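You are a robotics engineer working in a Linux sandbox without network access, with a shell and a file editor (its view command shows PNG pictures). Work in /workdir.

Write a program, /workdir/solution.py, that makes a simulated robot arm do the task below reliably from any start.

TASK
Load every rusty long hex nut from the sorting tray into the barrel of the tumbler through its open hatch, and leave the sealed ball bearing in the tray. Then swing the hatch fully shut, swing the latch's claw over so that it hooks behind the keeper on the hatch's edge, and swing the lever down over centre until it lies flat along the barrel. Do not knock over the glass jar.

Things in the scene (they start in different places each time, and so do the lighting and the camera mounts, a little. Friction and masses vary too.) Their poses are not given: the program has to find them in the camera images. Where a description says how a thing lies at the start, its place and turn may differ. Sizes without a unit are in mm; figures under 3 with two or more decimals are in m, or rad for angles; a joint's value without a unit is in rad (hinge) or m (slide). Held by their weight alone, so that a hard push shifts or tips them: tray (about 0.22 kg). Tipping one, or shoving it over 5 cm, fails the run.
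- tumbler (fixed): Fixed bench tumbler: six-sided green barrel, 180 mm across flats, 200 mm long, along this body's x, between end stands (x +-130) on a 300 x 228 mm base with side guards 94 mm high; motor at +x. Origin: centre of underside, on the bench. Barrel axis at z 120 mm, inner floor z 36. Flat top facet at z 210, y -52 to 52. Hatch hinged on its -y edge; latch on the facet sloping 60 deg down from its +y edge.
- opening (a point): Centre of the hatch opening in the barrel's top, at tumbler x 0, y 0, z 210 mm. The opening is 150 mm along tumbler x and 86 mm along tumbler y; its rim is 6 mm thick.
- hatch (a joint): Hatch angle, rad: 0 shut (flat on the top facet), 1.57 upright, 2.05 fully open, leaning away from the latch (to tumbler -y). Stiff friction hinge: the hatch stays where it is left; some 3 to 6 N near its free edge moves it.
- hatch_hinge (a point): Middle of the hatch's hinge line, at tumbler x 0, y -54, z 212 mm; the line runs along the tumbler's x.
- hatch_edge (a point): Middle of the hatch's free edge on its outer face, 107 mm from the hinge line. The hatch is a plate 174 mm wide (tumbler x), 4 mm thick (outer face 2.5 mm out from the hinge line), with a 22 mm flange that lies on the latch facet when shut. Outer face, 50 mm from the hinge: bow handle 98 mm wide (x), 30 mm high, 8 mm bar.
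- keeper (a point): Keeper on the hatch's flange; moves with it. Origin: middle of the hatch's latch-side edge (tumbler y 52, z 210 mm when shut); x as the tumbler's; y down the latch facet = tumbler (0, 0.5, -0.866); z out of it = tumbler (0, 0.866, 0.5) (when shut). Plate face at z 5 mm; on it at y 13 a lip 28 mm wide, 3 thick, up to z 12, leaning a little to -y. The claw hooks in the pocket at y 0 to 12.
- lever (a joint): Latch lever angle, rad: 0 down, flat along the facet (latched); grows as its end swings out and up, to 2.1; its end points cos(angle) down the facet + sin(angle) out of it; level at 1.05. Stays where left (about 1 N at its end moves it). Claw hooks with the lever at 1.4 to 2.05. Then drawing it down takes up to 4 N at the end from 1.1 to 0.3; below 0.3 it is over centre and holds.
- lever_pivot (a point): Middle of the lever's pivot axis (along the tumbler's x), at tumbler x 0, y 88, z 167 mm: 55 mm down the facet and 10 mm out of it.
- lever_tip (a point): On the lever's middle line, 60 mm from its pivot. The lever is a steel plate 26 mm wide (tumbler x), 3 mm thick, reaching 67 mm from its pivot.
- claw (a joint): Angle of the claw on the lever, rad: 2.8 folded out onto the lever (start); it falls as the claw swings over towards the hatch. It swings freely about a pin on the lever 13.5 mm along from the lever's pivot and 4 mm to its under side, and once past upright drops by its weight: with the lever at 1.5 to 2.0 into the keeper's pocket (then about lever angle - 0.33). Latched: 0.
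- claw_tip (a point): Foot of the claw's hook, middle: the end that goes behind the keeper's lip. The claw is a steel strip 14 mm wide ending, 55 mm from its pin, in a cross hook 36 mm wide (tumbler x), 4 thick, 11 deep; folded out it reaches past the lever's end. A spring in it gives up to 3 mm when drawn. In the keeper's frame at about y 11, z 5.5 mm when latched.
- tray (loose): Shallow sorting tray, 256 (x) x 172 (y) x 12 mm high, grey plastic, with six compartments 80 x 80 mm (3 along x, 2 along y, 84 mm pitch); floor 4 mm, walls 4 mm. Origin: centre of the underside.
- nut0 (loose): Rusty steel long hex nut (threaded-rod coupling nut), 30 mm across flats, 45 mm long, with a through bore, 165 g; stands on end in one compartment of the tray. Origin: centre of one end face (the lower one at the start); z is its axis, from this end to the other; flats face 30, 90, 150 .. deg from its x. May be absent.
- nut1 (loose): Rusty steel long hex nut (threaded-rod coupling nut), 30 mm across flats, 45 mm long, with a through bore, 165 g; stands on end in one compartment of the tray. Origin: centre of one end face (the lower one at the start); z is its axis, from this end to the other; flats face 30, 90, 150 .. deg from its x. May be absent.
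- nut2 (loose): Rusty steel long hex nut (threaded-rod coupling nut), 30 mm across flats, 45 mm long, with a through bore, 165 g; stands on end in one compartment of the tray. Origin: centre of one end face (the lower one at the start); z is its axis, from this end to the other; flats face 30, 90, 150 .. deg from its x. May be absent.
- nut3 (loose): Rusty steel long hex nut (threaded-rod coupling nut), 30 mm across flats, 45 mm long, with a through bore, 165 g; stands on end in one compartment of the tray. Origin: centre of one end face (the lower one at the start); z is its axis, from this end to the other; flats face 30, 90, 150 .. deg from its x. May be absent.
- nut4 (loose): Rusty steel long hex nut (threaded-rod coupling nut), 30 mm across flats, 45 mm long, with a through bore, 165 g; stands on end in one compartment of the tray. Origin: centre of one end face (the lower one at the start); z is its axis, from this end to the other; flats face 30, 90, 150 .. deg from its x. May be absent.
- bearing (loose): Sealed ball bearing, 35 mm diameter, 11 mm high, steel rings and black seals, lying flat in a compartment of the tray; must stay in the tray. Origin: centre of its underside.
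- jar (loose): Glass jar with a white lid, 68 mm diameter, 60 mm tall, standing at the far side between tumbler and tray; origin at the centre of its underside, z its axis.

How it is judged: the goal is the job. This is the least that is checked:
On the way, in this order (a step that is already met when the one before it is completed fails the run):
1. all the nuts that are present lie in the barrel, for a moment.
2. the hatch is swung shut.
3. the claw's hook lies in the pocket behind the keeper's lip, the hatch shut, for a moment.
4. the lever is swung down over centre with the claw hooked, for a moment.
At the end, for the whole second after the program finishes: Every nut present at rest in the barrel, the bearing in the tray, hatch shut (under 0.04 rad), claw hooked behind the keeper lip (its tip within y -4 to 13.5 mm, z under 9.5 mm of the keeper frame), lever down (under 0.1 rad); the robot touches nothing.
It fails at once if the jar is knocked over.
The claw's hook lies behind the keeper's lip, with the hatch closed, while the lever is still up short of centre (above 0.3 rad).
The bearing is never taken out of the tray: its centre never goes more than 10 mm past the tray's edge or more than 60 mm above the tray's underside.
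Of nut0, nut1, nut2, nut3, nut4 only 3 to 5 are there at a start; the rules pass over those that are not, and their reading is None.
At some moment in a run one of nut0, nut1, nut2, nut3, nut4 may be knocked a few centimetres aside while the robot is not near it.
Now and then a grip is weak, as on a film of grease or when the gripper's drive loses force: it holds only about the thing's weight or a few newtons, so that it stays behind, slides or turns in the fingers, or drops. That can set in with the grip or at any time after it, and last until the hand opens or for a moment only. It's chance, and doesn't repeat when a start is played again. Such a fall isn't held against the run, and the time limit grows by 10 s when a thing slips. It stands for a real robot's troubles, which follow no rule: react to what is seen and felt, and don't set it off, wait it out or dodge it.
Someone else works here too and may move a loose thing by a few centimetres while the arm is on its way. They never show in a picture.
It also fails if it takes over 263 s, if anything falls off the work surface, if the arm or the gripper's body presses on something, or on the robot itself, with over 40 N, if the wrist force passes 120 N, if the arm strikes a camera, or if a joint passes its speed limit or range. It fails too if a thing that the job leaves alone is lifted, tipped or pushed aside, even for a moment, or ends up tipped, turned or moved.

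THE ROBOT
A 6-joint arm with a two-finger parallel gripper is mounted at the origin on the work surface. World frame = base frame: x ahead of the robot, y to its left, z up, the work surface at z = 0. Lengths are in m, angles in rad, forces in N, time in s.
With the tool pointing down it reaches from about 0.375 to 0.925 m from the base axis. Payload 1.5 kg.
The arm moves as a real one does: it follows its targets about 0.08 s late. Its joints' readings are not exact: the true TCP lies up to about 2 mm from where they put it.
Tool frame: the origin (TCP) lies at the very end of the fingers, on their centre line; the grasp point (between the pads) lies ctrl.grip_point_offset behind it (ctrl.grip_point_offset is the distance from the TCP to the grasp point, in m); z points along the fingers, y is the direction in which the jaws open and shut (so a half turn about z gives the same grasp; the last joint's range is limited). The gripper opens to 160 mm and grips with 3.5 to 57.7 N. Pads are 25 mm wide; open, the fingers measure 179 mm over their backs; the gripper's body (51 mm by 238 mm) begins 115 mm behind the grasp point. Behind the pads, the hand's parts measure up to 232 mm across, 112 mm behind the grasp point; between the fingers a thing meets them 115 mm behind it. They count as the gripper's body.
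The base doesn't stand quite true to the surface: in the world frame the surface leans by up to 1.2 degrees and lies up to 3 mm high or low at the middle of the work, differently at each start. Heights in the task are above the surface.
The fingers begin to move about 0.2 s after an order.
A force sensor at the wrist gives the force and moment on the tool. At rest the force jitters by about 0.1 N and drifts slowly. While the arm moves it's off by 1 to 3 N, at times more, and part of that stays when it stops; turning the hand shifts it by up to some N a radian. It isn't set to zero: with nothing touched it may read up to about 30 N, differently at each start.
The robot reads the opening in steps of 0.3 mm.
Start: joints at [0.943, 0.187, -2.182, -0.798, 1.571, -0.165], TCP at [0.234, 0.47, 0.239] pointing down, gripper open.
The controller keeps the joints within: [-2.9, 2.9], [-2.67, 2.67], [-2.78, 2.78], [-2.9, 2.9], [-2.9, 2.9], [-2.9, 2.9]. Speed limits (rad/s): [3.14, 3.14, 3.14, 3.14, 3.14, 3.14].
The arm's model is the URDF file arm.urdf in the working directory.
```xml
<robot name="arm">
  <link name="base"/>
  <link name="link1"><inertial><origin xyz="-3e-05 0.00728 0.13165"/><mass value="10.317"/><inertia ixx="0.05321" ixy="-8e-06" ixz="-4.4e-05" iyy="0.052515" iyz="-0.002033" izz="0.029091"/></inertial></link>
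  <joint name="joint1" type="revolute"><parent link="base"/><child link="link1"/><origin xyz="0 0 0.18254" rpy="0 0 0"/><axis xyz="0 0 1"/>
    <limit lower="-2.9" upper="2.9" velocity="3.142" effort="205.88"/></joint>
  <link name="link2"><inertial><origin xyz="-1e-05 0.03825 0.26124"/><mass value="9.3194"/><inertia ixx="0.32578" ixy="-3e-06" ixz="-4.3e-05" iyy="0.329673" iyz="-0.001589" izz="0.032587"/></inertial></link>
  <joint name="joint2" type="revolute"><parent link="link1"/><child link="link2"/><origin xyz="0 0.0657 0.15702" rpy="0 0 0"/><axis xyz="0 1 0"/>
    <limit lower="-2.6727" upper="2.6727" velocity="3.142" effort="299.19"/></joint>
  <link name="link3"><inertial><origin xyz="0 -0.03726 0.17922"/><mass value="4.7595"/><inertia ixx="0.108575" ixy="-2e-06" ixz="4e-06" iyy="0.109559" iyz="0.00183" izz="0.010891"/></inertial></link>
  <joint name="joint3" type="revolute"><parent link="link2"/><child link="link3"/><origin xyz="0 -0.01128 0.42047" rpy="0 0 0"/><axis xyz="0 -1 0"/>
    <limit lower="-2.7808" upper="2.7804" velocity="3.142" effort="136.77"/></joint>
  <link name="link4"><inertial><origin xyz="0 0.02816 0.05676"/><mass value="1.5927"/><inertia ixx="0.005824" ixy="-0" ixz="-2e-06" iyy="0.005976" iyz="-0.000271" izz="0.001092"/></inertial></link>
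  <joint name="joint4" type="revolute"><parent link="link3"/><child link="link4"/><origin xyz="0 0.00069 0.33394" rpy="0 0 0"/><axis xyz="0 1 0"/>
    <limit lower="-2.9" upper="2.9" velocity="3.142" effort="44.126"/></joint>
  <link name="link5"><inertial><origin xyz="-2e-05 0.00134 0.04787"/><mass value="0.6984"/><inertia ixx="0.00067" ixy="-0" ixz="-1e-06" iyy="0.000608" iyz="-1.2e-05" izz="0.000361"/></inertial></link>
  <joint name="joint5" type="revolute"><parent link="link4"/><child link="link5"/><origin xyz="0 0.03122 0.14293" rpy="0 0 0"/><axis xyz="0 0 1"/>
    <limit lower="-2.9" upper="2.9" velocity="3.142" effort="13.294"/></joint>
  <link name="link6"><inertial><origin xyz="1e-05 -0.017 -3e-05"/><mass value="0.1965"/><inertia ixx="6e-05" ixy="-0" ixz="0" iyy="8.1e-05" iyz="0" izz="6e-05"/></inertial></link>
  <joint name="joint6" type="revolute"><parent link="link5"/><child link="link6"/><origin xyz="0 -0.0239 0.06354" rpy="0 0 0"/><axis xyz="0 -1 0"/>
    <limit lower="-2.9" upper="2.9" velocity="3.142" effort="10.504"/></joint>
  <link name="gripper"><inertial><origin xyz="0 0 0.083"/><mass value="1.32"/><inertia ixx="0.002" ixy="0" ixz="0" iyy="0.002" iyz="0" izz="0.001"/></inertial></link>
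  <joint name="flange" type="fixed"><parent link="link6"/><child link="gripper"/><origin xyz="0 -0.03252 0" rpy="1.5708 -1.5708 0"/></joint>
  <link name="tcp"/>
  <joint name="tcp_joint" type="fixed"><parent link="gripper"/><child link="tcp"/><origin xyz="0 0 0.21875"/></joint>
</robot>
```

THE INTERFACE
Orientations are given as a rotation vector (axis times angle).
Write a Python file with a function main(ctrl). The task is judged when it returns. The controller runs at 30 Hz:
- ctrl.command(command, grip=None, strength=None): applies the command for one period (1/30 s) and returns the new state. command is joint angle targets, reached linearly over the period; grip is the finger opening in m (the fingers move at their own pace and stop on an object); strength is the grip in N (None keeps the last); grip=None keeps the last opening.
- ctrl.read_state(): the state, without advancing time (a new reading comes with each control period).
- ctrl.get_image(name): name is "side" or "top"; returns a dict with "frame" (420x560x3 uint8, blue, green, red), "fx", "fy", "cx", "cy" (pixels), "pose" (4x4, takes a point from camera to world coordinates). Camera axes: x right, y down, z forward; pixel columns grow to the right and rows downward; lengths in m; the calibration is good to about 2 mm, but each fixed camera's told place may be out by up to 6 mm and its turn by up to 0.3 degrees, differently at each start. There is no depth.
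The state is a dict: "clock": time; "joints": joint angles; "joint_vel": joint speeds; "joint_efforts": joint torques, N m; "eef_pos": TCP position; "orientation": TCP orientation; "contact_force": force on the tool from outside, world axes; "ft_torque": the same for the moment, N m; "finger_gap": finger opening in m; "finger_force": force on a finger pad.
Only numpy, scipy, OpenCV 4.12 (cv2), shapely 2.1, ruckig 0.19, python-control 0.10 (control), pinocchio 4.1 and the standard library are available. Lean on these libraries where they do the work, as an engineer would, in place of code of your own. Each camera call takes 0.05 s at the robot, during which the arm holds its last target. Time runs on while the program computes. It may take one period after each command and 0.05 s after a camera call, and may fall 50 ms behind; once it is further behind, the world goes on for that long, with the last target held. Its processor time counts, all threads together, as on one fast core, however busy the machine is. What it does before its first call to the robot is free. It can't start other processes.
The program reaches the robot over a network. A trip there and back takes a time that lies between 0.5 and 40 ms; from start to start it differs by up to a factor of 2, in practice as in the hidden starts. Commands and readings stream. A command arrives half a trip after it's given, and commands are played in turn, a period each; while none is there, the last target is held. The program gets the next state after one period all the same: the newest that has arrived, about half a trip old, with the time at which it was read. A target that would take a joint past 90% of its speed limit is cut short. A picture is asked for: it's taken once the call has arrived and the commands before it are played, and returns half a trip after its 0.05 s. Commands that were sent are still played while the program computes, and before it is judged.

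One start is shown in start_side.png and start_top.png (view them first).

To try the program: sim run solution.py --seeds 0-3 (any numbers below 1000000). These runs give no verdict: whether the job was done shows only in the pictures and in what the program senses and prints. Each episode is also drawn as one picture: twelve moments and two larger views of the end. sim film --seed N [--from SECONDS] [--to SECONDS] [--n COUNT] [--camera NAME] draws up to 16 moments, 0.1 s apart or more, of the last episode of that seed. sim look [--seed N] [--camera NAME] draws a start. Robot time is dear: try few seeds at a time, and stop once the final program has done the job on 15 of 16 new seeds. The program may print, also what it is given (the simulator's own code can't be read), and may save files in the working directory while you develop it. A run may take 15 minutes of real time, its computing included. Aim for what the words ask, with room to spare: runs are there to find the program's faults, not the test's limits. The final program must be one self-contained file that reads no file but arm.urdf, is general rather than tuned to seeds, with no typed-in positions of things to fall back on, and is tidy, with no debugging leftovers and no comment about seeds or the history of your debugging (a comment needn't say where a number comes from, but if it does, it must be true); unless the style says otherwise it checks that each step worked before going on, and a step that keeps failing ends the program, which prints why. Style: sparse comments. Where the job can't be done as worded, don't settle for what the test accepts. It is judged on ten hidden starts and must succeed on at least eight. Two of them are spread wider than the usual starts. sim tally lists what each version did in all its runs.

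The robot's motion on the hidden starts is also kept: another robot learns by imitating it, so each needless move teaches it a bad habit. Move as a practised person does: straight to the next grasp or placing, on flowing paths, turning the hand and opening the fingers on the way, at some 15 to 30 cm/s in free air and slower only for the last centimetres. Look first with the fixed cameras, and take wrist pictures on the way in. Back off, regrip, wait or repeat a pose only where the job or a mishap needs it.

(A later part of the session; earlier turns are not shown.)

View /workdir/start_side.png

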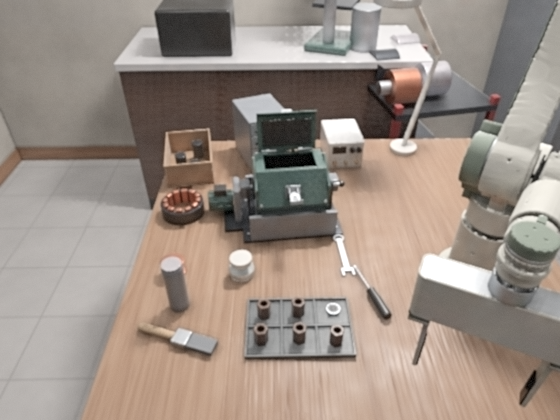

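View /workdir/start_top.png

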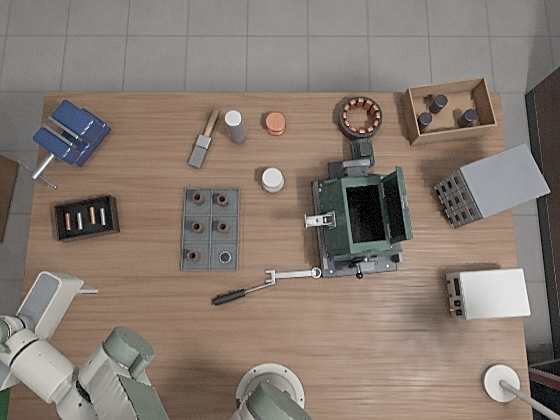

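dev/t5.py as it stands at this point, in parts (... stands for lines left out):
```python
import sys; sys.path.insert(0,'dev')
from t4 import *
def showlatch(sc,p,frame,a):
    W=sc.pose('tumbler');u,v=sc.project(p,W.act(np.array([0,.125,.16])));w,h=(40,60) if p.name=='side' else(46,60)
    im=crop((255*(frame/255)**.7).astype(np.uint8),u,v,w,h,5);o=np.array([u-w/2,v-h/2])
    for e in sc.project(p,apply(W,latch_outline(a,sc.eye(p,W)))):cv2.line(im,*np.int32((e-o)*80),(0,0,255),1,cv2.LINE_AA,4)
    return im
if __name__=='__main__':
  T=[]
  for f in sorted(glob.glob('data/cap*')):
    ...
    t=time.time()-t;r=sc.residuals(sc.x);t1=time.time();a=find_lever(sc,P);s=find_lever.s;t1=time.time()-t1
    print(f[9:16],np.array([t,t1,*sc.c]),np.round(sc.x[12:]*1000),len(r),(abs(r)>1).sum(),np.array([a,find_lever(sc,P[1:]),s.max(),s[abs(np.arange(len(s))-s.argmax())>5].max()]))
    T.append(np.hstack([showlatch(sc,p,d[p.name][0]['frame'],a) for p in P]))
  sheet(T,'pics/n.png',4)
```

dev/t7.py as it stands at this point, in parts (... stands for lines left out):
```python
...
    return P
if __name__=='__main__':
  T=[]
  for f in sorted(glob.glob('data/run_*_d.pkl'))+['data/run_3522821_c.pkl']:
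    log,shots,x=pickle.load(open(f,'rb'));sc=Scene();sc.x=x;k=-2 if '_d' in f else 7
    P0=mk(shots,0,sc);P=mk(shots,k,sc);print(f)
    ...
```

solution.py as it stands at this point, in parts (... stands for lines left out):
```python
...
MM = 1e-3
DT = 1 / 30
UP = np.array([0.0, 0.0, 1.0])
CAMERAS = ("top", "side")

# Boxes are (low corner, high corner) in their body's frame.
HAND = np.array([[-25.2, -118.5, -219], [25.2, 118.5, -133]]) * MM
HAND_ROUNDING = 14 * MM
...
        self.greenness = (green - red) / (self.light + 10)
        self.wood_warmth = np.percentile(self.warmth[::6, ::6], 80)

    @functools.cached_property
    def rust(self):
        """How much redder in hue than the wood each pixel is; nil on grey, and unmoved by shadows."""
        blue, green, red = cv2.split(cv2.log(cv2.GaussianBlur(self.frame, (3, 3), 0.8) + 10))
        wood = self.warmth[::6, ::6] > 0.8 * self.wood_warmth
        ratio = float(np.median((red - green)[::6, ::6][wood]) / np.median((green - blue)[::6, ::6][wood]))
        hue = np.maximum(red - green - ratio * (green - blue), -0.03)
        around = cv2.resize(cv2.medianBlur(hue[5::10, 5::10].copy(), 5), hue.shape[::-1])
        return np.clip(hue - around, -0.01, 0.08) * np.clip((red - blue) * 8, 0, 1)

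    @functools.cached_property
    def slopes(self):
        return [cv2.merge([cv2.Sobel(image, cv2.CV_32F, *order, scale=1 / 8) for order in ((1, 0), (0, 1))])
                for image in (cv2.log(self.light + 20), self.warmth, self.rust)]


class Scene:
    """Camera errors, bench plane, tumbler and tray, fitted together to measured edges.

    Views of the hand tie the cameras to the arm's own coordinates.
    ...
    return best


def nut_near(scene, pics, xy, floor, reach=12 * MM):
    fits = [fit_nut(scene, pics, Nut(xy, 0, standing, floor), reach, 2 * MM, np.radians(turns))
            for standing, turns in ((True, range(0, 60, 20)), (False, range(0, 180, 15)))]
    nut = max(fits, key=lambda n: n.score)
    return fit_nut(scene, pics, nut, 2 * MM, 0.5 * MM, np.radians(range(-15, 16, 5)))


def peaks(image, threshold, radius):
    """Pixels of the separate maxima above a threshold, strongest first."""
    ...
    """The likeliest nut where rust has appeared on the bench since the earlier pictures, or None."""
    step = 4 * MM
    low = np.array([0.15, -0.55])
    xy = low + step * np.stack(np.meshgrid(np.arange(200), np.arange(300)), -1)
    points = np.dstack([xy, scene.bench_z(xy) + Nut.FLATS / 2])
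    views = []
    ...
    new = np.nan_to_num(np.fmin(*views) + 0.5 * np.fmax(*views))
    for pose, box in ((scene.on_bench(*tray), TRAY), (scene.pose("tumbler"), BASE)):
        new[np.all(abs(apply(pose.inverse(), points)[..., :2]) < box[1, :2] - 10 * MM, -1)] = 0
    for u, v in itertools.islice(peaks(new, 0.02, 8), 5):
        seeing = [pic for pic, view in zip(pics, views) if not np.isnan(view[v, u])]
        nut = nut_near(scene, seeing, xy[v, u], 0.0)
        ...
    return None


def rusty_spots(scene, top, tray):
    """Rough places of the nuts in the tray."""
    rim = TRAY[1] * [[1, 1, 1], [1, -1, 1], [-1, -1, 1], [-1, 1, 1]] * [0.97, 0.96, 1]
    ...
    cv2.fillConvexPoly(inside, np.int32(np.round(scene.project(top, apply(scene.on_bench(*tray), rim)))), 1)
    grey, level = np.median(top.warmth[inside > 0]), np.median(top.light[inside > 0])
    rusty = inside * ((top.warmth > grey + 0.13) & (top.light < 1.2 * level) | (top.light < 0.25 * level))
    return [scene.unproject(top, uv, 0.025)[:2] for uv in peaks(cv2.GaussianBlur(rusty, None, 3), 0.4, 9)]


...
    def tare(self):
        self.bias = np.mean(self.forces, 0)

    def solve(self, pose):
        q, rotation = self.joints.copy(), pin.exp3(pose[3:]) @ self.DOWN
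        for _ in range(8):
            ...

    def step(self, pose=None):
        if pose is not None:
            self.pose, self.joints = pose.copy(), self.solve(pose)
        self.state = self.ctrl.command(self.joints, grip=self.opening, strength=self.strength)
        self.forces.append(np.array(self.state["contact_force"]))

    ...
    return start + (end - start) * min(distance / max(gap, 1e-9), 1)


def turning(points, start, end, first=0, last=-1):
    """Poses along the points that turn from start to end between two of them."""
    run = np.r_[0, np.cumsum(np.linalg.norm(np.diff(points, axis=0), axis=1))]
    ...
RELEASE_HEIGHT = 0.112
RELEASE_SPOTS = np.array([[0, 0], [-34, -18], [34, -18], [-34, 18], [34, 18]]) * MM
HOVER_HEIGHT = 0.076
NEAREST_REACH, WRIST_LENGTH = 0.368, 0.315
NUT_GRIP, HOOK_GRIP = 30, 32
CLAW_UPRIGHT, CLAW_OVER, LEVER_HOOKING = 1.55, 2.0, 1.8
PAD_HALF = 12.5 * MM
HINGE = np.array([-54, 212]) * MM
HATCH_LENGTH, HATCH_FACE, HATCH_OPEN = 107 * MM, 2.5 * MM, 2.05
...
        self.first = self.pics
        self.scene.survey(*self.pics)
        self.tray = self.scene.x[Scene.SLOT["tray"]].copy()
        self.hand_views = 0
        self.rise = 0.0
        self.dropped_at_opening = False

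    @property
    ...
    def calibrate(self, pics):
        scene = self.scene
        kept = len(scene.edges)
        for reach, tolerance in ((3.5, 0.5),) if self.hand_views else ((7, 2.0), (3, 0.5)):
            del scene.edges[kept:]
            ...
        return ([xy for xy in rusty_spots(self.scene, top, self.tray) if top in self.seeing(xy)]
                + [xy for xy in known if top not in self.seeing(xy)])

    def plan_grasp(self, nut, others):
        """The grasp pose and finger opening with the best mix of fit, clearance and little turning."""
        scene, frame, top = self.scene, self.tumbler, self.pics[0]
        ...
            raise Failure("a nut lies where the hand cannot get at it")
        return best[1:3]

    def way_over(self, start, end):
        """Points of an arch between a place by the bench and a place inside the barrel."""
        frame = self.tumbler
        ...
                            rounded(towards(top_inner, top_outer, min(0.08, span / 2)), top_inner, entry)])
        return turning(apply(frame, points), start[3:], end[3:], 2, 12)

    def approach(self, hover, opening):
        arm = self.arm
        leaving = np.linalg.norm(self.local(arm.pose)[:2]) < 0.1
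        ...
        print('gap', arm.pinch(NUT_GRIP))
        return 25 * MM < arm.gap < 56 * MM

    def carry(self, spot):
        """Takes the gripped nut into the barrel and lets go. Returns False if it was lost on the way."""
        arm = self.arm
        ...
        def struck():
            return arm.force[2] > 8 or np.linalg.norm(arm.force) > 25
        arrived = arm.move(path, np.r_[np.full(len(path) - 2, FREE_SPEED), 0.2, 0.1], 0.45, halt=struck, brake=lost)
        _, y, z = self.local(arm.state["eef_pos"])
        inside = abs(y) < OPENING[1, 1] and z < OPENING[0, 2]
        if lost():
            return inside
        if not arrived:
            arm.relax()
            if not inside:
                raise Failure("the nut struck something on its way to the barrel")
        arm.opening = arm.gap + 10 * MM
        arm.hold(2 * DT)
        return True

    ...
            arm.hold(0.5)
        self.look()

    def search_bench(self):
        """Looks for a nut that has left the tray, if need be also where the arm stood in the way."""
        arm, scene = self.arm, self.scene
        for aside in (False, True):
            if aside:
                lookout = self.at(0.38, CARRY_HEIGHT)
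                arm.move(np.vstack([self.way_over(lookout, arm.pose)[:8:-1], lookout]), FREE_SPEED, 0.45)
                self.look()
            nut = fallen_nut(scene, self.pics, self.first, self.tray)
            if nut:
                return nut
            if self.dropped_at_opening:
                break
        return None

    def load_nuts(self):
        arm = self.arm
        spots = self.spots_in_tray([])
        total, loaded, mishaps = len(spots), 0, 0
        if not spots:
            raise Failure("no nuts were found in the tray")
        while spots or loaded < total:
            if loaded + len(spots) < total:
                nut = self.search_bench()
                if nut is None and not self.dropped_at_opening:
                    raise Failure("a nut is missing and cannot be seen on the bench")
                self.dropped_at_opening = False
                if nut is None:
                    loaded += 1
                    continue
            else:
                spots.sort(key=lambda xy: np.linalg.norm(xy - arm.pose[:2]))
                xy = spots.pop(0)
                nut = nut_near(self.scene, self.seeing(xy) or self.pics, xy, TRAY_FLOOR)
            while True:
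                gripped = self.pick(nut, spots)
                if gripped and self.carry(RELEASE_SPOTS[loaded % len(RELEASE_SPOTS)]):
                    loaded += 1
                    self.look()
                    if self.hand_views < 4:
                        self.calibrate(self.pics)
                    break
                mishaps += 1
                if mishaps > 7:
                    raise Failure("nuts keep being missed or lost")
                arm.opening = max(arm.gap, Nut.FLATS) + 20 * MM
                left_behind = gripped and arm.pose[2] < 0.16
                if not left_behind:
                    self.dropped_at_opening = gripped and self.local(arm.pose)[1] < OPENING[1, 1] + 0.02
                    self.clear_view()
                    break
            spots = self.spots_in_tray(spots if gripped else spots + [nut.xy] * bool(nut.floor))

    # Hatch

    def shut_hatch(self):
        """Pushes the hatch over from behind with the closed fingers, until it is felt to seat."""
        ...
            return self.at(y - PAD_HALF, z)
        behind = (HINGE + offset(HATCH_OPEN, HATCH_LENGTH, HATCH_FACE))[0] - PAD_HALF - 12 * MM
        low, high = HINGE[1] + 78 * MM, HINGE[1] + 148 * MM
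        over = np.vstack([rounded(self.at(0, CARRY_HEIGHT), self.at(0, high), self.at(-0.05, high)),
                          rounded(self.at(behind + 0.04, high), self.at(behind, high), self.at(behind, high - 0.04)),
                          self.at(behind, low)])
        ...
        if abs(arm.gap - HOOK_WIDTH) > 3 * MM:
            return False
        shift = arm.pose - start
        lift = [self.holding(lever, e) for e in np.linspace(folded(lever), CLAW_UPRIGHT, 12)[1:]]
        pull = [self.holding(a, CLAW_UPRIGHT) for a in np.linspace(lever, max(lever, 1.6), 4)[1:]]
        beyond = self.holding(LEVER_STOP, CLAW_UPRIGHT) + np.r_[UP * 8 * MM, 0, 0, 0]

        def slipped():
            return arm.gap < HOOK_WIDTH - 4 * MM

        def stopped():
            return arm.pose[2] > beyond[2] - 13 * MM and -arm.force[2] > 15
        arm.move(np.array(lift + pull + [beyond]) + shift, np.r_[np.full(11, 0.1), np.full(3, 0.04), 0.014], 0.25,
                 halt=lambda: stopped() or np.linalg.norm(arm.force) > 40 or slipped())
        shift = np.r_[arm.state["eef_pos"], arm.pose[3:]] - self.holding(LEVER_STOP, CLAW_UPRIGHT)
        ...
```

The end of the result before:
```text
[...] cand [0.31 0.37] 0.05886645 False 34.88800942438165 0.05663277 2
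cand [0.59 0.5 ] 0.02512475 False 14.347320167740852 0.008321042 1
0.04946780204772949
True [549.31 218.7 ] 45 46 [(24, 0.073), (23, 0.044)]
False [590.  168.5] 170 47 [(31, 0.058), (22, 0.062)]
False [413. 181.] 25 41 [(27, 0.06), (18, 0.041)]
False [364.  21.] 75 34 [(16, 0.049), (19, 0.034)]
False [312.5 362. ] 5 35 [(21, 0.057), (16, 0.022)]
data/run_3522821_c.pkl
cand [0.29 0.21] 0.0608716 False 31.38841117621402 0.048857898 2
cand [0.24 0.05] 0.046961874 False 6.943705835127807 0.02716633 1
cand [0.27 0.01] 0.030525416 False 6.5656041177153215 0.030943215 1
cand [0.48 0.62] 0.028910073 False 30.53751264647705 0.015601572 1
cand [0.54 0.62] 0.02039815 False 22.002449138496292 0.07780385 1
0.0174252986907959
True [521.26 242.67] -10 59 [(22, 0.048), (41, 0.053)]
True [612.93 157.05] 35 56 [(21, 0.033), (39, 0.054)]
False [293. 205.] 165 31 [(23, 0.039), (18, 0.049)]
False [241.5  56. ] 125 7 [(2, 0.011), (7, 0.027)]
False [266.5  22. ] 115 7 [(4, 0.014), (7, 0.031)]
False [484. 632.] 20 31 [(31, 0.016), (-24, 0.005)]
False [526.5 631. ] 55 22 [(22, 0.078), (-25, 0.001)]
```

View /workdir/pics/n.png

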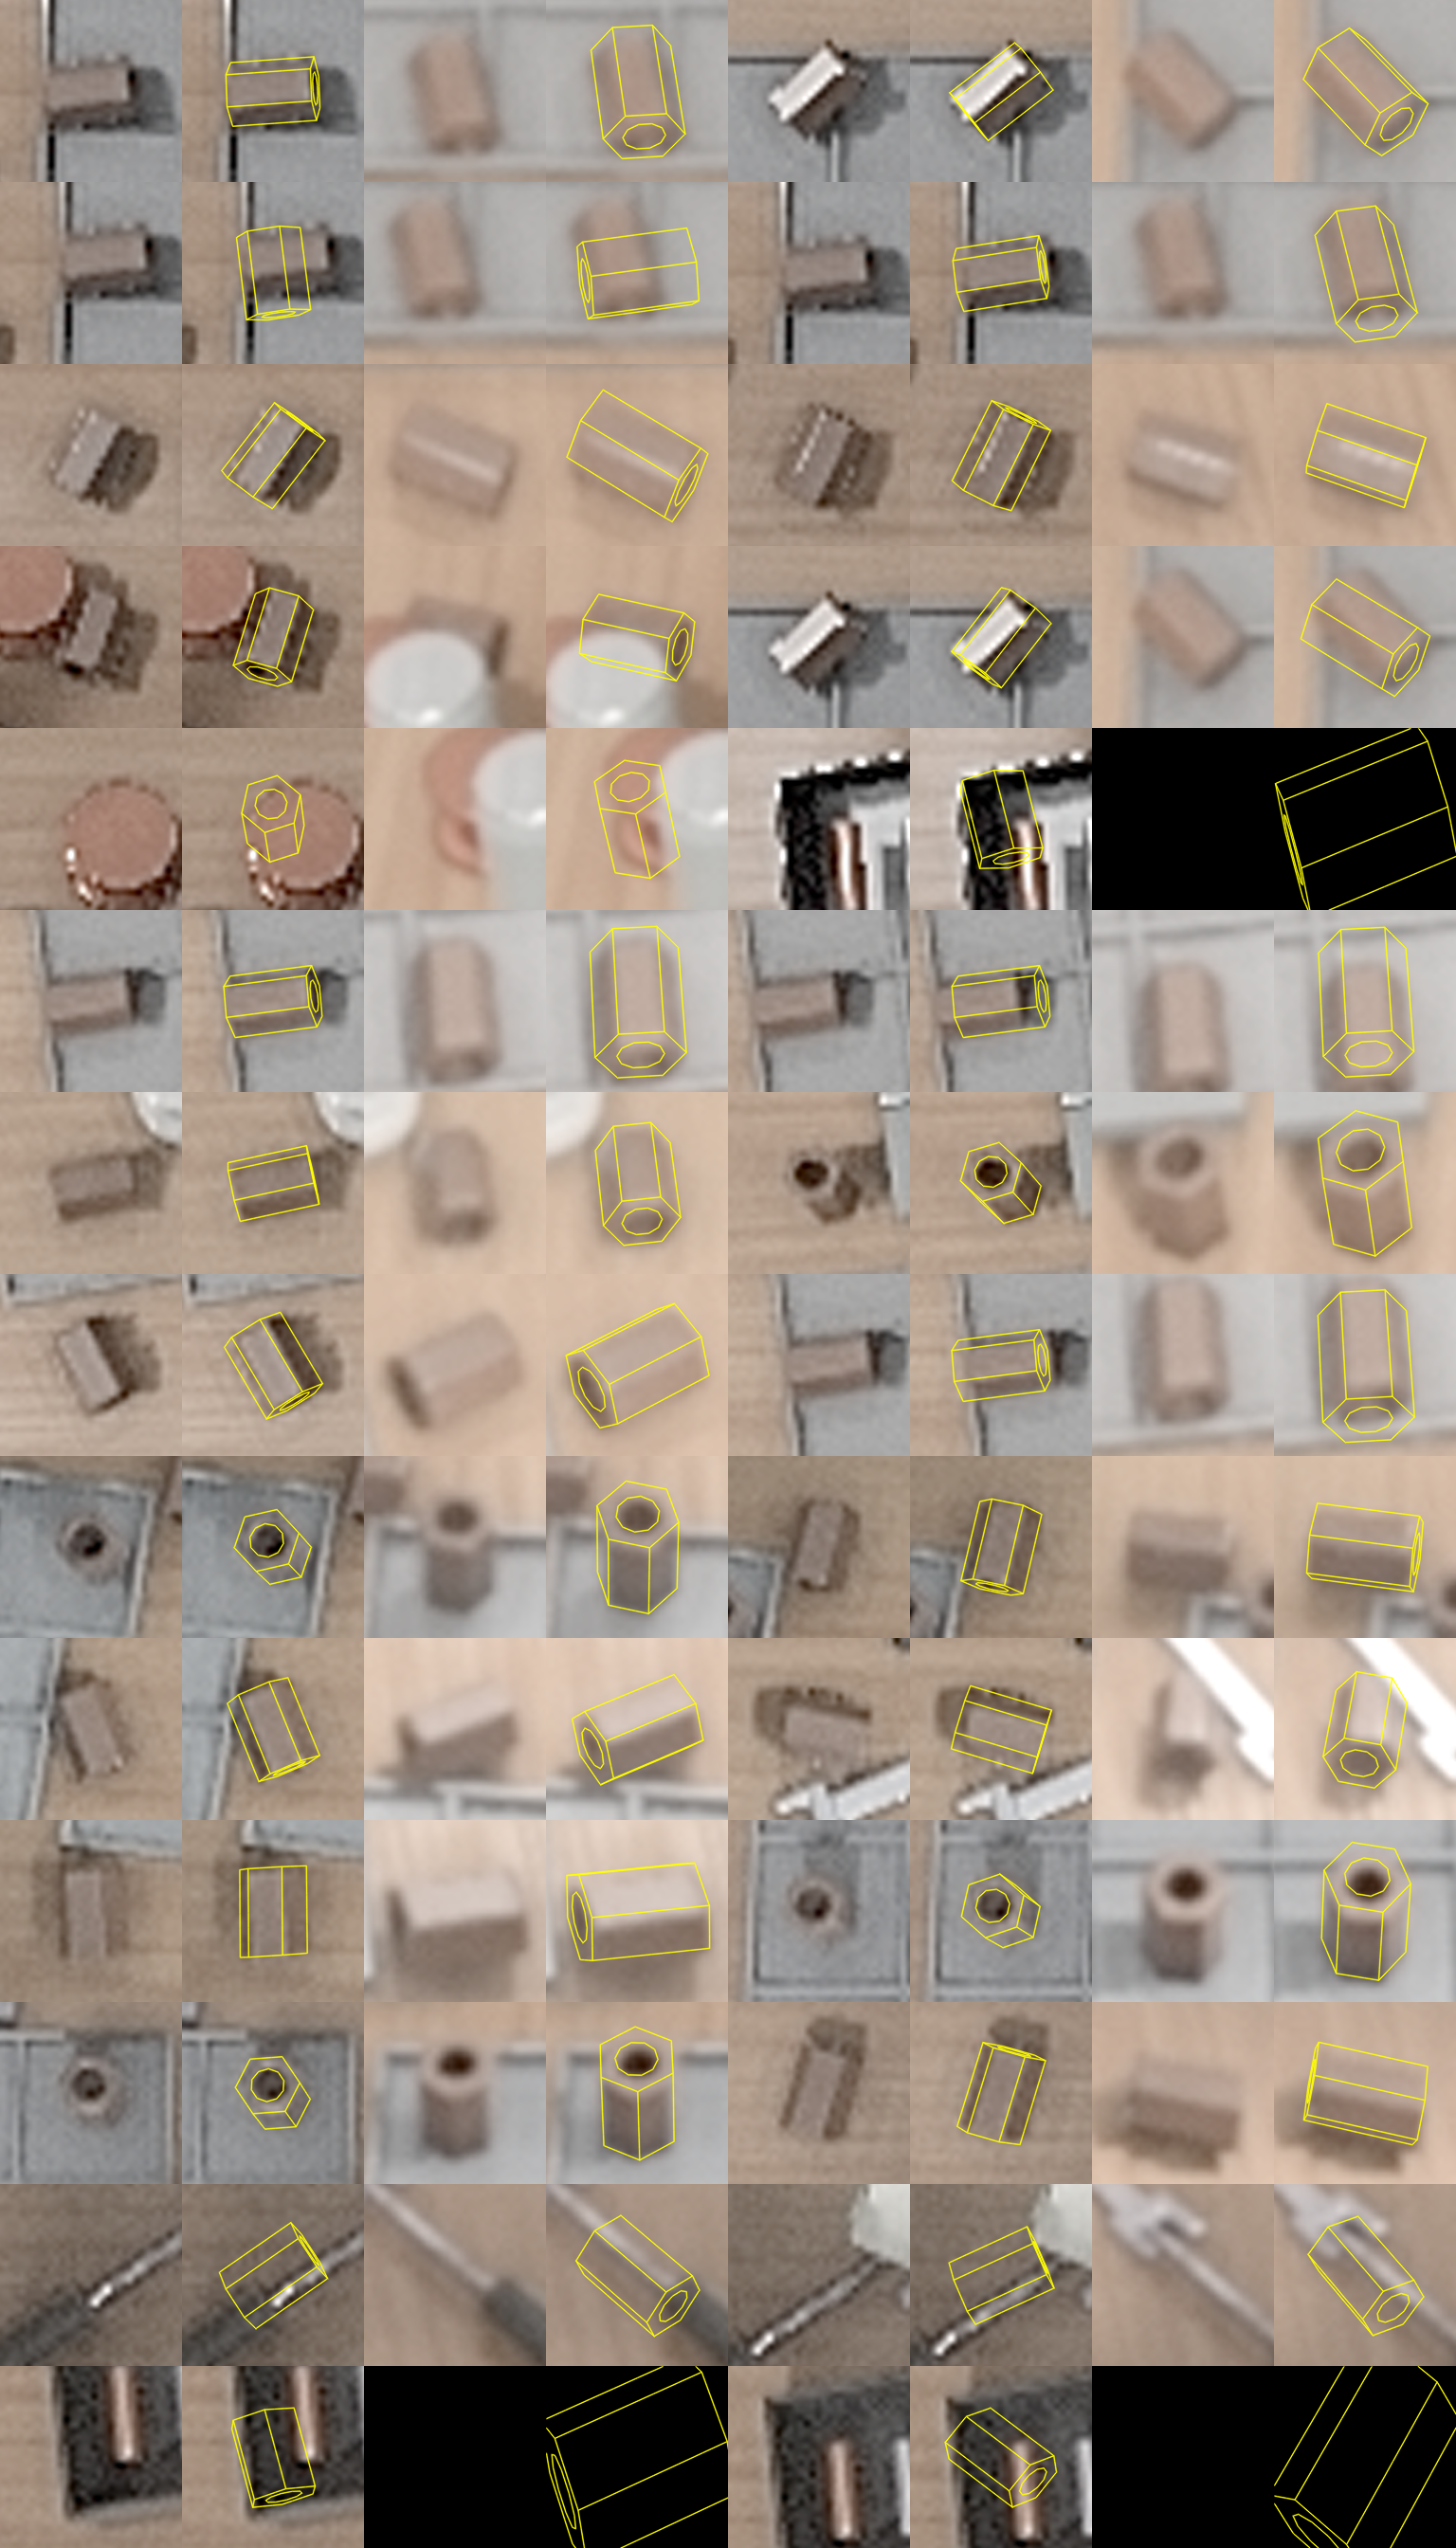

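```bash
cd /workdir; python - <<'E'
exec(open('dev/ed.py').read())
sub("def nut_near(","def peaks",'''def nut_near(scene, pics, xy, floor, reach=12 * MM):
    fits = [fit_nut(scene, pics, Nut(xy, 0, standing, floor), reach, 2 * MM if standing else 3 * MM, np.radians(turns))
            for standing, turns in ((True, range(0, 60, 20)), (False, range(0, 180, 20)))]
    return fit_nut(scene, pics, max(fits, key=lambda n: n.score), 3 * MM, 1 * MM, np.radians(range(-15, 16, 5)))


''')
sub("    for u, v in itertools.islice","def rusty_spots",'''    found = []
    for u, v in itertools.islice(peaks(new, 0.025, 8), 4):
        seeing = [pic for pic, view in zip(pics, views) if not np.isnan(view[v, u])]
        nut = nut_near(scene, seeing, xy[v, u], 0.0)
        rust = [rustiness(scene, pic, nut) for pic in seeing]
        print('cand', xy[v, u], new[v, u], nut.standing, nut.score, rust)
        if max(rust) > 0.025 and min(rust) < COPPER_HUE and nut.score > 10 * len(seeing):
            found.append(nut)
    return max(found, key=lambda n: n.score, default=None)


''')
rep("np.arange(200), np.arange(300)","np.arange(200), np.arange(275)")
rep("-0.01, 0.08)","-0.01, COPPER_HUE)")
rep("min(rust) < COPPER_HUE","min(rust) < 0.95 * COPPER_HUE")
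rep('CAMERAS = ("top", "side")\n','CAMERAS = ("top", "side")\nCOPPER_HUE = 0.08\n')
rep("peaks(cv2.GaussianBlur(rusty, None, 3), 0.4, 9)","peaks(cv2.GaussianBlur(rusty, None, 3), 0.4, 13)")
sub("    def solve(","    def step(",'''    def solve(self, pose, q):
        """The joint angles near q for a pose, or None if it is out of reach."""
        rotation = pin.exp3(pose[3:]) @ self.DOWN
        for _ in range(12):
            jacobian = pin.computeFrameJacobian(self.model, self.data, q, self.tcp, pin.LOCAL_WORLD_ALIGNED)
            tool = pin.updateFramePlacement(self.model, self.data, self.tcp)
            error = np.r_[pose[:3] - tool.translation, pin.log3(rotation @ tool.rotation.T)]
            if abs(error).max() < 1e-5:
                return q if np.all(abs(q) < self.model.upperPositionLimit - 0.004) else None
            q = q + np.clip(np.linalg.solve(jacobian, error), -0.4, 0.4)
        return None

    def can_follow(self, poses):
        q = self.joints
        for pose in poses:
            q = self.solve(pose, q)
            if q is None or np.any(abs(q) > self.model.upperPositionLimit - 0.015):
                return False
        return True

''')
rep("""            self.pose, self.joints = pose.copy(), self.solve(pose)
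""","""            joints = self.solve(pose, self.joints)
            if joints is None:
                raise Failure(f"the arm cannot reach {pose[:3].round(3)}")
            self.pose, self.joints = pose.copy(), joints
""")
rep("NEAREST_REACH, WRIST_LENGTH = 0.368, 0.315\n","")
sub("    def plan_grasp","    def way_over",'''    def grasps(self, nut, others):
        """Grasps that clear the tumbler, as (cost, pose, opening); turning, leaning and crowding cost."""
        scene, top, into_tumbler = self.scene, self.pics[0], self.tumbler.inverse()
        square = scene.x[Scene.SLOT["tumbler"]][2]
        by_tray = np.all(abs(scene.on_bench(*self.tray).actInv(np.append(nut.xy, 0))[:2]) < TRAY[1, :2] + 0.03)
        if nut.standing:
            tip, faces = nut.floor + 22 * MM, [(np.pi / 6 + k * np.pi / 3, nut.FLATS, 0) for k in range(3)]
        else:
            tip = TRAY[1, 2] + 3 * MM if by_tray else 5 * MM
            faces = [(0, nut.LENGTH, 0), (np.pi / 2, nut.CORNERS, 2 * by_tray)]
        body = list(itertools.product([-0.026, 0.026], np.linspace(-0.119, 0.119, 9), [0.124, 0.17, 0.22]))
        for (normal, width, cost), play in itertools.product(faces, (24 * MM, 14 * MM)):
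            opening = width + play
            across = np.outer([-1, 1], opening / 2 + np.array([0, FINGER_THICKNESS])).ravel()
            fingers = list(itertools.product([-PAD_HALF, 0, PAD_HALF], across, [0, 0.03, 0.08]))
            shape = np.array(fingers + body)[:, [1, 0, 2]]
            for lean, skew in itertools.product([0, 0.3, -0.3, 0.6, -0.6], [0, -0.3, 0.3]):
                turn = wrap(nut.yaw + normal - square, np.pi) + skew
                rotation = rot_z(square + turn) @ pin.exp3(np.array([-lean, 0, 0]))
                point = np.append(nut.xy - rotation[:2, 2] * 8 * MM,
                                  scene.bench_z(nut.xy) + tip + PAD_HALF * abs(np.sin(lean)))
                hand = point + shape @ rotation.T
                tips = hand[:len(fingers):3]
                inside = apply(into_tumbler, hand)[:, None]
                room = np.maximum(TUMBLER_BULK[:, 0] - inside, inside - TUMBLER_BULK[:, 1]).max(2).min()
                if room < 0:
                    continue
                crowding = 600 * max(8 * MM - room, 0) + 50 * (24 * MM - play)
                if others:
                    crowding += 200 * max(26 * MM - np.linalg.norm(tips[:, None, :2] - others, axis=2).min(), 0)
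                if not nut.floor:
                    crowding += 12 * np.mean(sample(top.clutter, scene.project(top, tips)))
                yield (cost + abs(turn) + 4 * abs(skew) + 3 * abs(lean) + crowding,
                       np.r_[point, pin.log3(rotation)], opening)

    def plan_grasp(self, nut, others):
        for _, grasp, opening in sorted(self.grasps(nut, others), key=lambda g: g[0]):
            path = self.way_to(backed_off(grasp, HOVER_HEIGHT))
            if self.arm.can_follow([*path, grasp, *self.way_over(grasp, self.at(0, CARRY_HEIGHT))]):
                return path, grasp, opening
        raise Failure("a nut lies where the hand cannot get at it")

''')
rep("PAD_HALF = 12.5 * MM","PAD_HALF, FINGER_THICKNESS = 12.5 * MM, 11 * MM")
rep("""    @functools.cached_property
    def slopes""",'''    @functools.cached_property
    def clutter(self):
        """One on and right beside whatever is not wood or rust."""
        grey = cv2.blur(self.warmth, (2, 2)) < 0.55 * self.wood_warmth
        copper = cv2.erode(self.rust, np.ones((5, 5))) > 0.95 * COPPER_HUE
        return cv2.dilate(np.float32(grey | (cv2.dilate(np.uint8(copper), np.ones((5, 5))) > 0)), np.ones((3, 3)))

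    @functools.cached_property
    def slopes''')
rep("def turning(",'''def backed_off(pose, height):
    """The pose drawn back along the fingers to a height."""
    back = pin.exp3(pose[3:])[:, 2]
    return pose + np.r_[back * (height - pose[2]) / back[2], 0, 0, 0]


def turning(''')
sub("    def approach(","    def carry(",'''    def way_to(self, hover):
        pose = self.arm.pose
        if np.linalg.norm(self.local(pose)[:2]) < 0.1:
            return np.vstack([self.way_over(hover, pose)[::-1], hover])
        corner = np.append(hover[:2], max(hover[2], (hover[2] + pose[2]) / 2))
        return turning(rounded(pose[:3], corner, hover[:3]), pose[3:], hover[3:], 0, -2)

    def approach(self, path, opening):
        arm = self.arm

        def open_when_clear():
            _, y, z = self.local(arm.pose)
            if z > OPENING[1, 2] or abs(y) > OPENING[1, 1]:
                arm.opening = opening
        arm.move(path, FREE_SPEED, 0.45, on_way=open_when_clear)

    def relocate(self, nut, side):
        """The nut as it lies now, going by a picture from the side past the fingers; None if it is gone."""
        scene = self.scene
        before = fit_nut(scene, self.pics[1:], nut, 6 * MM, 2 * MM, [0])
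        now = fit_nut(scene, [side], before, 36 * MM, 2 * MM, [0])
        print('reloc', nut.standing, round(nut.score), round(before.score), round(now.score), ((before.xy - nut.xy) / MM).round(1), ((now.xy - before.xy) / MM).round(1))
        if before.score < 8 or now.score > 0.5 * before.score and np.linalg.norm(now.xy - before.xy) < 5 * MM:
            return nut
        now = nut_near(scene, [side], nut.xy, nut.floor, 54 * MM)
        print('  wide', now.standing, round(now.score), round(rustiness(scene, side, now), 3), ((now.xy - nut.xy) / MM).round(1))
        return now if now.score > 10 and rustiness(scene, side, now) > 0.02 else None

    def pick(self, nut, others):
        """Goes to a nut and grips it. Returns whether it is in the fingers."""
        arm, scene = self.arm, self.scene
        path, grasp, opening = self.plan_grasp(nut, others)
        self.approach(path, opening)
        if self.calibrations:
            side, = arm.look("side")
        else:
            arm.hold(2 * DT)
            top, side = arm.look()
            planned = nut.pose(scene).translation
            self.calibrate([top, side])
            nut = fit_nut(scene, self.pics, nut, 12 * MM, 1 * MM, [0])
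            grasp[:3] += nut.pose(scene).translation - planned
        now = self.relocate(nut, side)
        if now is None:
            return False
        if now is not nut:
            path, grasp, opening = self.plan_grasp(now, [xy for xy in others if np.linalg.norm(xy - now.xy) > nut.FLATS])
            self.approach(path, opening)
            arm.hold(0.1)

        def close_on_arrival():
            if arm.pose[2] < grasp[2] + 3 * MM:
                arm.opening, arm.strength = 0.0, NUT_GRIP
        arm.tare()
        descent = [backed_off(grasp, HOVER_HEIGHT - 0.012), backed_off(grasp, grasp[2] + 0.012), grasp]
        if not arm.move(descent, [0.1, 0.1, 0.06], 0.25, halt=lambda: arm.force[2] > 7, on_way=close_on_arrival):
            arm.relax()
            if arm.pose[2] > grasp[2] + 8 * MM:
                return False
        print('gap', arm.pinch(NUT_GRIP))
        return 25 * MM < arm.gap < 56 * MM

''')
s=s.replace("hand_views","calibrations")
sub("        _, y, z = self.local(arm.state[\"eef_pos\"])\n        inside","        arm.opening = arm.gap + 10",'''        _, y, z = self.local(arm.state["eef_pos"])
        inside = abs(y) < OPENING[1, 1] and z < OPENING[0, 2]
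        if lost():
            arm.hold(0.1)
            return inside
        if not arrived:
            arm.relax()
            if not inside:
                raise Failure("the nut struck something on its way to the barrel")
''')
sub("    def search_bench","    # Hatch",'''    def search_bench(self):
        """Looks for a nut that has left the tray, if need be also where the arm stood in the way."""
        nut = fallen_nut(self.scene, self.pics, self.first, self.tray)
        if nut is None:
            lookout = self.at(0.38, CARRY_HEIGHT)
            self.arm.move([*self.way_over(lookout, self.arm.pose)[:8:-1], lookout], FREE_SPEED, 0.45)
            self.look()
            nut = fallen_nut(self.scene, self.pics, self.first, self.tray)
        return nut

    def load(self, nut, others, spot):
        """Tries to put one nut into the barrel, and looks at the bench afterwards. Returns whether it is in."""
        arm = self.arm
        for _ in range(2):
            gripped = self.pick(nut, others)
            if gripped and self.carry(spot):
                self.look()
                if self.calibrations < 2:
                    self.calibrate(self.pics)
                return True
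            print("A nut slipped from the fingers." if gripped else "A nut was missed.")
            arm.opening = max(arm.gap, Nut.FLATS) + 14 * MM
            self.dropped_by_opening += gripped and self.local(arm.pose)[1] < 0.08
            left_behind = gripped and arm.pose[2] < 0.16
            if not left_behind:
                break
        self.clear_view()
        return False

    def load_nuts(self):
        spots = self.spots_in_tray([])
        total, loaded, mishaps = len(spots), 0, 0
        if not spots:
            raise Failure("no nuts were found in the tray")
        while spots or loaded < total:
            if spots:
                spots.sort(key=lambda xy: np.linalg.norm(xy - self.arm.pose[:2]))
                nut = nut_near(self.scene, self.seeing(spots[0]) or self.pics, spots[0], TRAY_FLOOR)
            else:
                nut = self.search_bench()
            if nut is None:
                if total - loaded > self.dropped_by_opening:
                    raise Failure("a nut is missing and cannot be seen on the bench")
                print("The nut that slipped by the opening is not on the bench, so it is taken to have fallen in.")
                break
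            if self.load(nut, spots[1:], RELEASE_SPOTS[loaded % len(RELEASE_SPOTS)]):
                loaded, spots = loaded + 1, spots[1:]
            else:
                mishaps += 1
                if mishaps > 6:
                    raise Failure("nuts keep being missed or lost")
            spots = self.spots_in_tray(spots)
        self.calibrate(self.pics)

''')
rep("self.dropped_at_opening = False","self.dropped_by_opening = 0")
rep("rounded(self.at(0, CARRY_HEIGHT), self.at(0, high), self.at(-0.05, high))","rounded(self.at(0, CARRY_HEIGHT), self.at(0, high), self.at(-0.05, high))")
sub("        lift = [self.holding","        def slipped",'''        # Opening the claw out from the lever first gives it purchase on the lever's short crank.
        opened, raised = min(folded(lever) + 0.7, CLAW_UPRIGHT), max(lever, 1.6)
        stages = np.vstack([np.linspace((lever, folded(lever)), (lever, opened), 6)[1:],
                            np.linspace((lever, opened), (raised, CLAW_UPRIGHT), 10)[1:]])
        beyond = self.holding(LEVER_STOP, CLAW_UPRIGHT) + np.r_[UP * 8 * MM, 0, 0, 0]
        lift = np.array([self.holding(*stage) for stage in stages] + [beyond]) + shift

''')
rep("arm.move(np.array(lift + pull + [beyond]) + shift, np.r_[np.full(11, 0.1), np.full(3, 0.04), 0.014], 0.25,","arm.move(lift, np.r_[np.full(len(stages), 0.09), 0.014], 0.3,")
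rep("            return arm.pose[2] > beyond[2] - 13 * MM and","            return arm.pose[2] > beyond[2] - 13 * MM and")
save()
E
cat > dev/t8.py <<'E'
from t7 import *
src=open('dev/t5.py').read();exec(src[src.index('def showlatch'):src.index("if __name__")])
T=[]
for f in sorted(glob.glob('data/run_*_d.pkl')):
    log,shots,x=pickle.load(open(f,'rb'));sc=Scene();sc.x=x
    for k in [i for i,s in enumerate(shots) if s[0]=='top'][2:]:
        P=mk(shots,k,sc);a=find_lever(sc,P);print(f,k,a,claw_is_over(sc,P[1]));T.append(np.hstack([showlatch(sc,p,p.frame,a) for p in P]))
sheet(T,'pics/n.png',4)
for f in sorted(glob.glob('data/cap*')):
    d=pickle.load(open(f,'rb'));P=[Picture(n,d[n][0],d['state']) for n in CAMERAS];sc=Scene();sc.survey(*P)
    t=time.time();N=[nut_near(sc,P,xy,.004) for xy in rusty_spots(sc,P[0],sc.x[18:21])];t=(time.time()-t)/len(N)
    print(round(t,3),[(int(n.standing),round(n.score)) for n in N],np.mean([[fit_nut(sc,[p],n,.006,.001,[0]).xy-n.xy for p in P] for n in N],0).ravel()*1000)
E
python dev/t8.py; python dev/t7.py | grep -v cand
```

```text
green 0.10019903 0.091599196 0.100857995
data/run_3028171_d.pkl 4 0.65 False
green 0.098447815 0.09377264 0.09870834
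data/run_3028171_d.pkl 7 0.0 False
green 0.103279136 0.09364622 0.09794096
data/run_3028171_d.pkl 10 0.0 False
green 0.09903086 0.09333106 0.09956062
data/run_3028171_d.pkl 13 0.0 False
green 0.101820864 0.09234121 0.09897596
data/run_3028171_d.pkl 16 0.0 False
green 0.10217192 0.108232975 0.123584226
data/run_3245810_d.pkl 4 0.7000000000000001 False
green 0.10195861 0.106479645 0.119217195
data/run_3245810_d.pkl 7 0.0 False
green 0.10230416 0.108002126 0.12058725
data/run_3245810_d.pkl 10 0.0 False
green 0.10112716 0.10626322 0.120497026
data/run_3245810_d.pkl 13 0.0 False
green 0.10190165 0.108095124 0.12063227
data/run_3245810_d.pkl 16 0.0 False
green 0.15233824 0.15415448 0.15073457
data/run_3373738_d.pkl 4 0.7000000000000001 False
green 0.15177278 0.1567276 0.14504394
data/run_3373738_d.pkl 7 0.7000000000000001 False
green 0.15011044 0.15554884 0.15089145
data/run_3373738_d.pkl 10 0.7250000000000001 False
green 0.14429855 0.15441403 0.1447099
data/run_3373738_d.pkl 14 0.0 False
green 0.14594668 0.15153588 0.14891568
data/run_3373738_d.pkl 18 0.0 False
0.048 [(1, 61), (1, 68), (1, 60), (1, 60)] [-0.25 -2.    0.25  1.75]
0.049 [(1, 48), (1, 51), (1, 44)] [-0.33 -2.    0.67  3.33]
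0.047 [(1, 61), (1, 53), (1, 61), (1, 56)] [-0.25 -1.5   0.25  1.5 ]
0.047 [(1, 67), (1, 66), (1, 66), (1, 66)] [ 0.  -2.5 -0.5  1.5]
0.05 [(1, 64), (1, 67), (1, 55)] [ 0.   -2.33  0.    1.33]
0.049 [(1, 60), (1, 64), (1, 62)] [-0.67 -0.33  0.    0.67]
0.049 [(1, 59), (1, 63), (1, 64), (1, 65), (1, 58)] [ 0.2 -1.2  0.2  2. ]
0.048 [(1, 49), (1, 53), (1, 59)] [-0.33 -1.33  0.67  2.  ]
0.046 [(1, 68), (1, 63), (1, 61), (1, 54)] [-0.75 -1.25  0.5   2.5 ]
0.045 [(1, 65), (1, 56), (1, 66), (1, 59), (1, 62)] [-0.6 -2.   0.4  0.8]
0.049 [(1, 51), (1, 55), (1, 49)] [ 0.33 -1.   -0.33  1.  ]
0.048 [(1, 58), (1, 65), (1, 51)] [ 0.33 -2.    0.    1.33]
0.045 [(1, 48), (1, 45), (1, 46), (1, 45), (1, 42)] [ 0.8 -3.4  0.   2.2]
0.046 [(1, 72), (1, 76), (1, 74), (1, 69), (1, 73)] [ 0.2 -0.6  0.   0.8]
0.047 [(1, 58), (1, 62), (1, 54), (1, 53)] [-1.25 -1.75  0.5   1.  ]
0.046 [(1, 80), (1, 66), (1, 70), (1, 56), (1, 64)] [-0.2 -0.8  0.2  0.2]
0.047 [(1, 62), (1, 64), (1, 64)] [-0.67 -2.    0.    2.33]
0.045 [(1, 58), (1, 56), (1, 54), (1, 54), (1, 57)] [ 0.4 -1.2  0.   3.2]
0.045 [(1, 66), (1, 72), (1, 61), (1, 75)] [-0.25 -0.25  0.    0.75]
0.045 [(1, 56), (1, 60), (1, 58), (1, 53), (1, 51)] [ 0.  -2.   0.   1.2]
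0.047 [(1, 62), (1, 63), (1, 57)] [ 0.   -2.33  0.    1.  ]
0.045 [(1, 37), (1, 28), (1, 43), (1, 36)] [ 0.5  -2.    0.    2.75]
0.045 [(1, 61), (1, 63), (1, 58), (1, 55)] [-0.75 -2.    0.25  2.75]
0.047 [(1, 59), (1, 61), (1, 55)] [ 1.33 -3.    0.    1.  ]
data/run_3028171_d.pkl
0.10462307929992676
False [464.37 210.06] 95 73 [(43, 0.055), (33, 0.061)]
False [593.38 167.45] 130 53 [(27, 0.014), (28, 0.06)]
False [464. 215.] 100 57 [(42, 0.057), (34, 0.062)]
False [797.  19.] 165 47 [(34, 0.059), (14, 0.033)]
False [595. 167.] 135 47 [(26, 0.016), (27, 0.06)]
False [216. 117.] 155 37 [(27, 0.05), (12, 0.046)]
False [415. 298.] 160 36 [(20, 0.038), (17, 0.052)]
data/run_3245810_d.pkl
0.017815589904785156
False [574.2  335.65] 95 68 [(43, 0.05), (36, 0.046)]
False [382. 296.] 30 49 [(33, 0.038), (22, 0.044)]
True [730. 338.] 45 46 [(28, 0.045), (25, 0.051)]
True [575. 343.] 20 38 [(15, 0.046), (26, 0.046)]
False [658. 106.] 100 37 [(22, 0.051), (18, 0.046)]
data/run_3373738_d.pkl
0.039804697036743164
True [549.31 219.2 ] 45 46 [(24, 0.074), (23, 0.044)]
False [590. 168.] -10 47 [(31, 0.057), (22, 0.062)]
False [413. 181.] 25 41 [(27, 0.06), (18, 0.041)]
False [313. 362.] 5 35 [(21, 0.057), (16, 0.021)]
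False [364.  21.] 75 34 [(16, 0.049), (19, 0.034)]
data/run_3522821_c.pkl
0.059365272521972656
True [520.76 242.67] -10 58 [(22, 0.046), (41, 0.054)]
True [612.93 157.05] 35 56 [(21, 0.033), (39, 0.054)]
False [293. 205.] 165 31 [(23, 0.039), (18, 0.049)]
```

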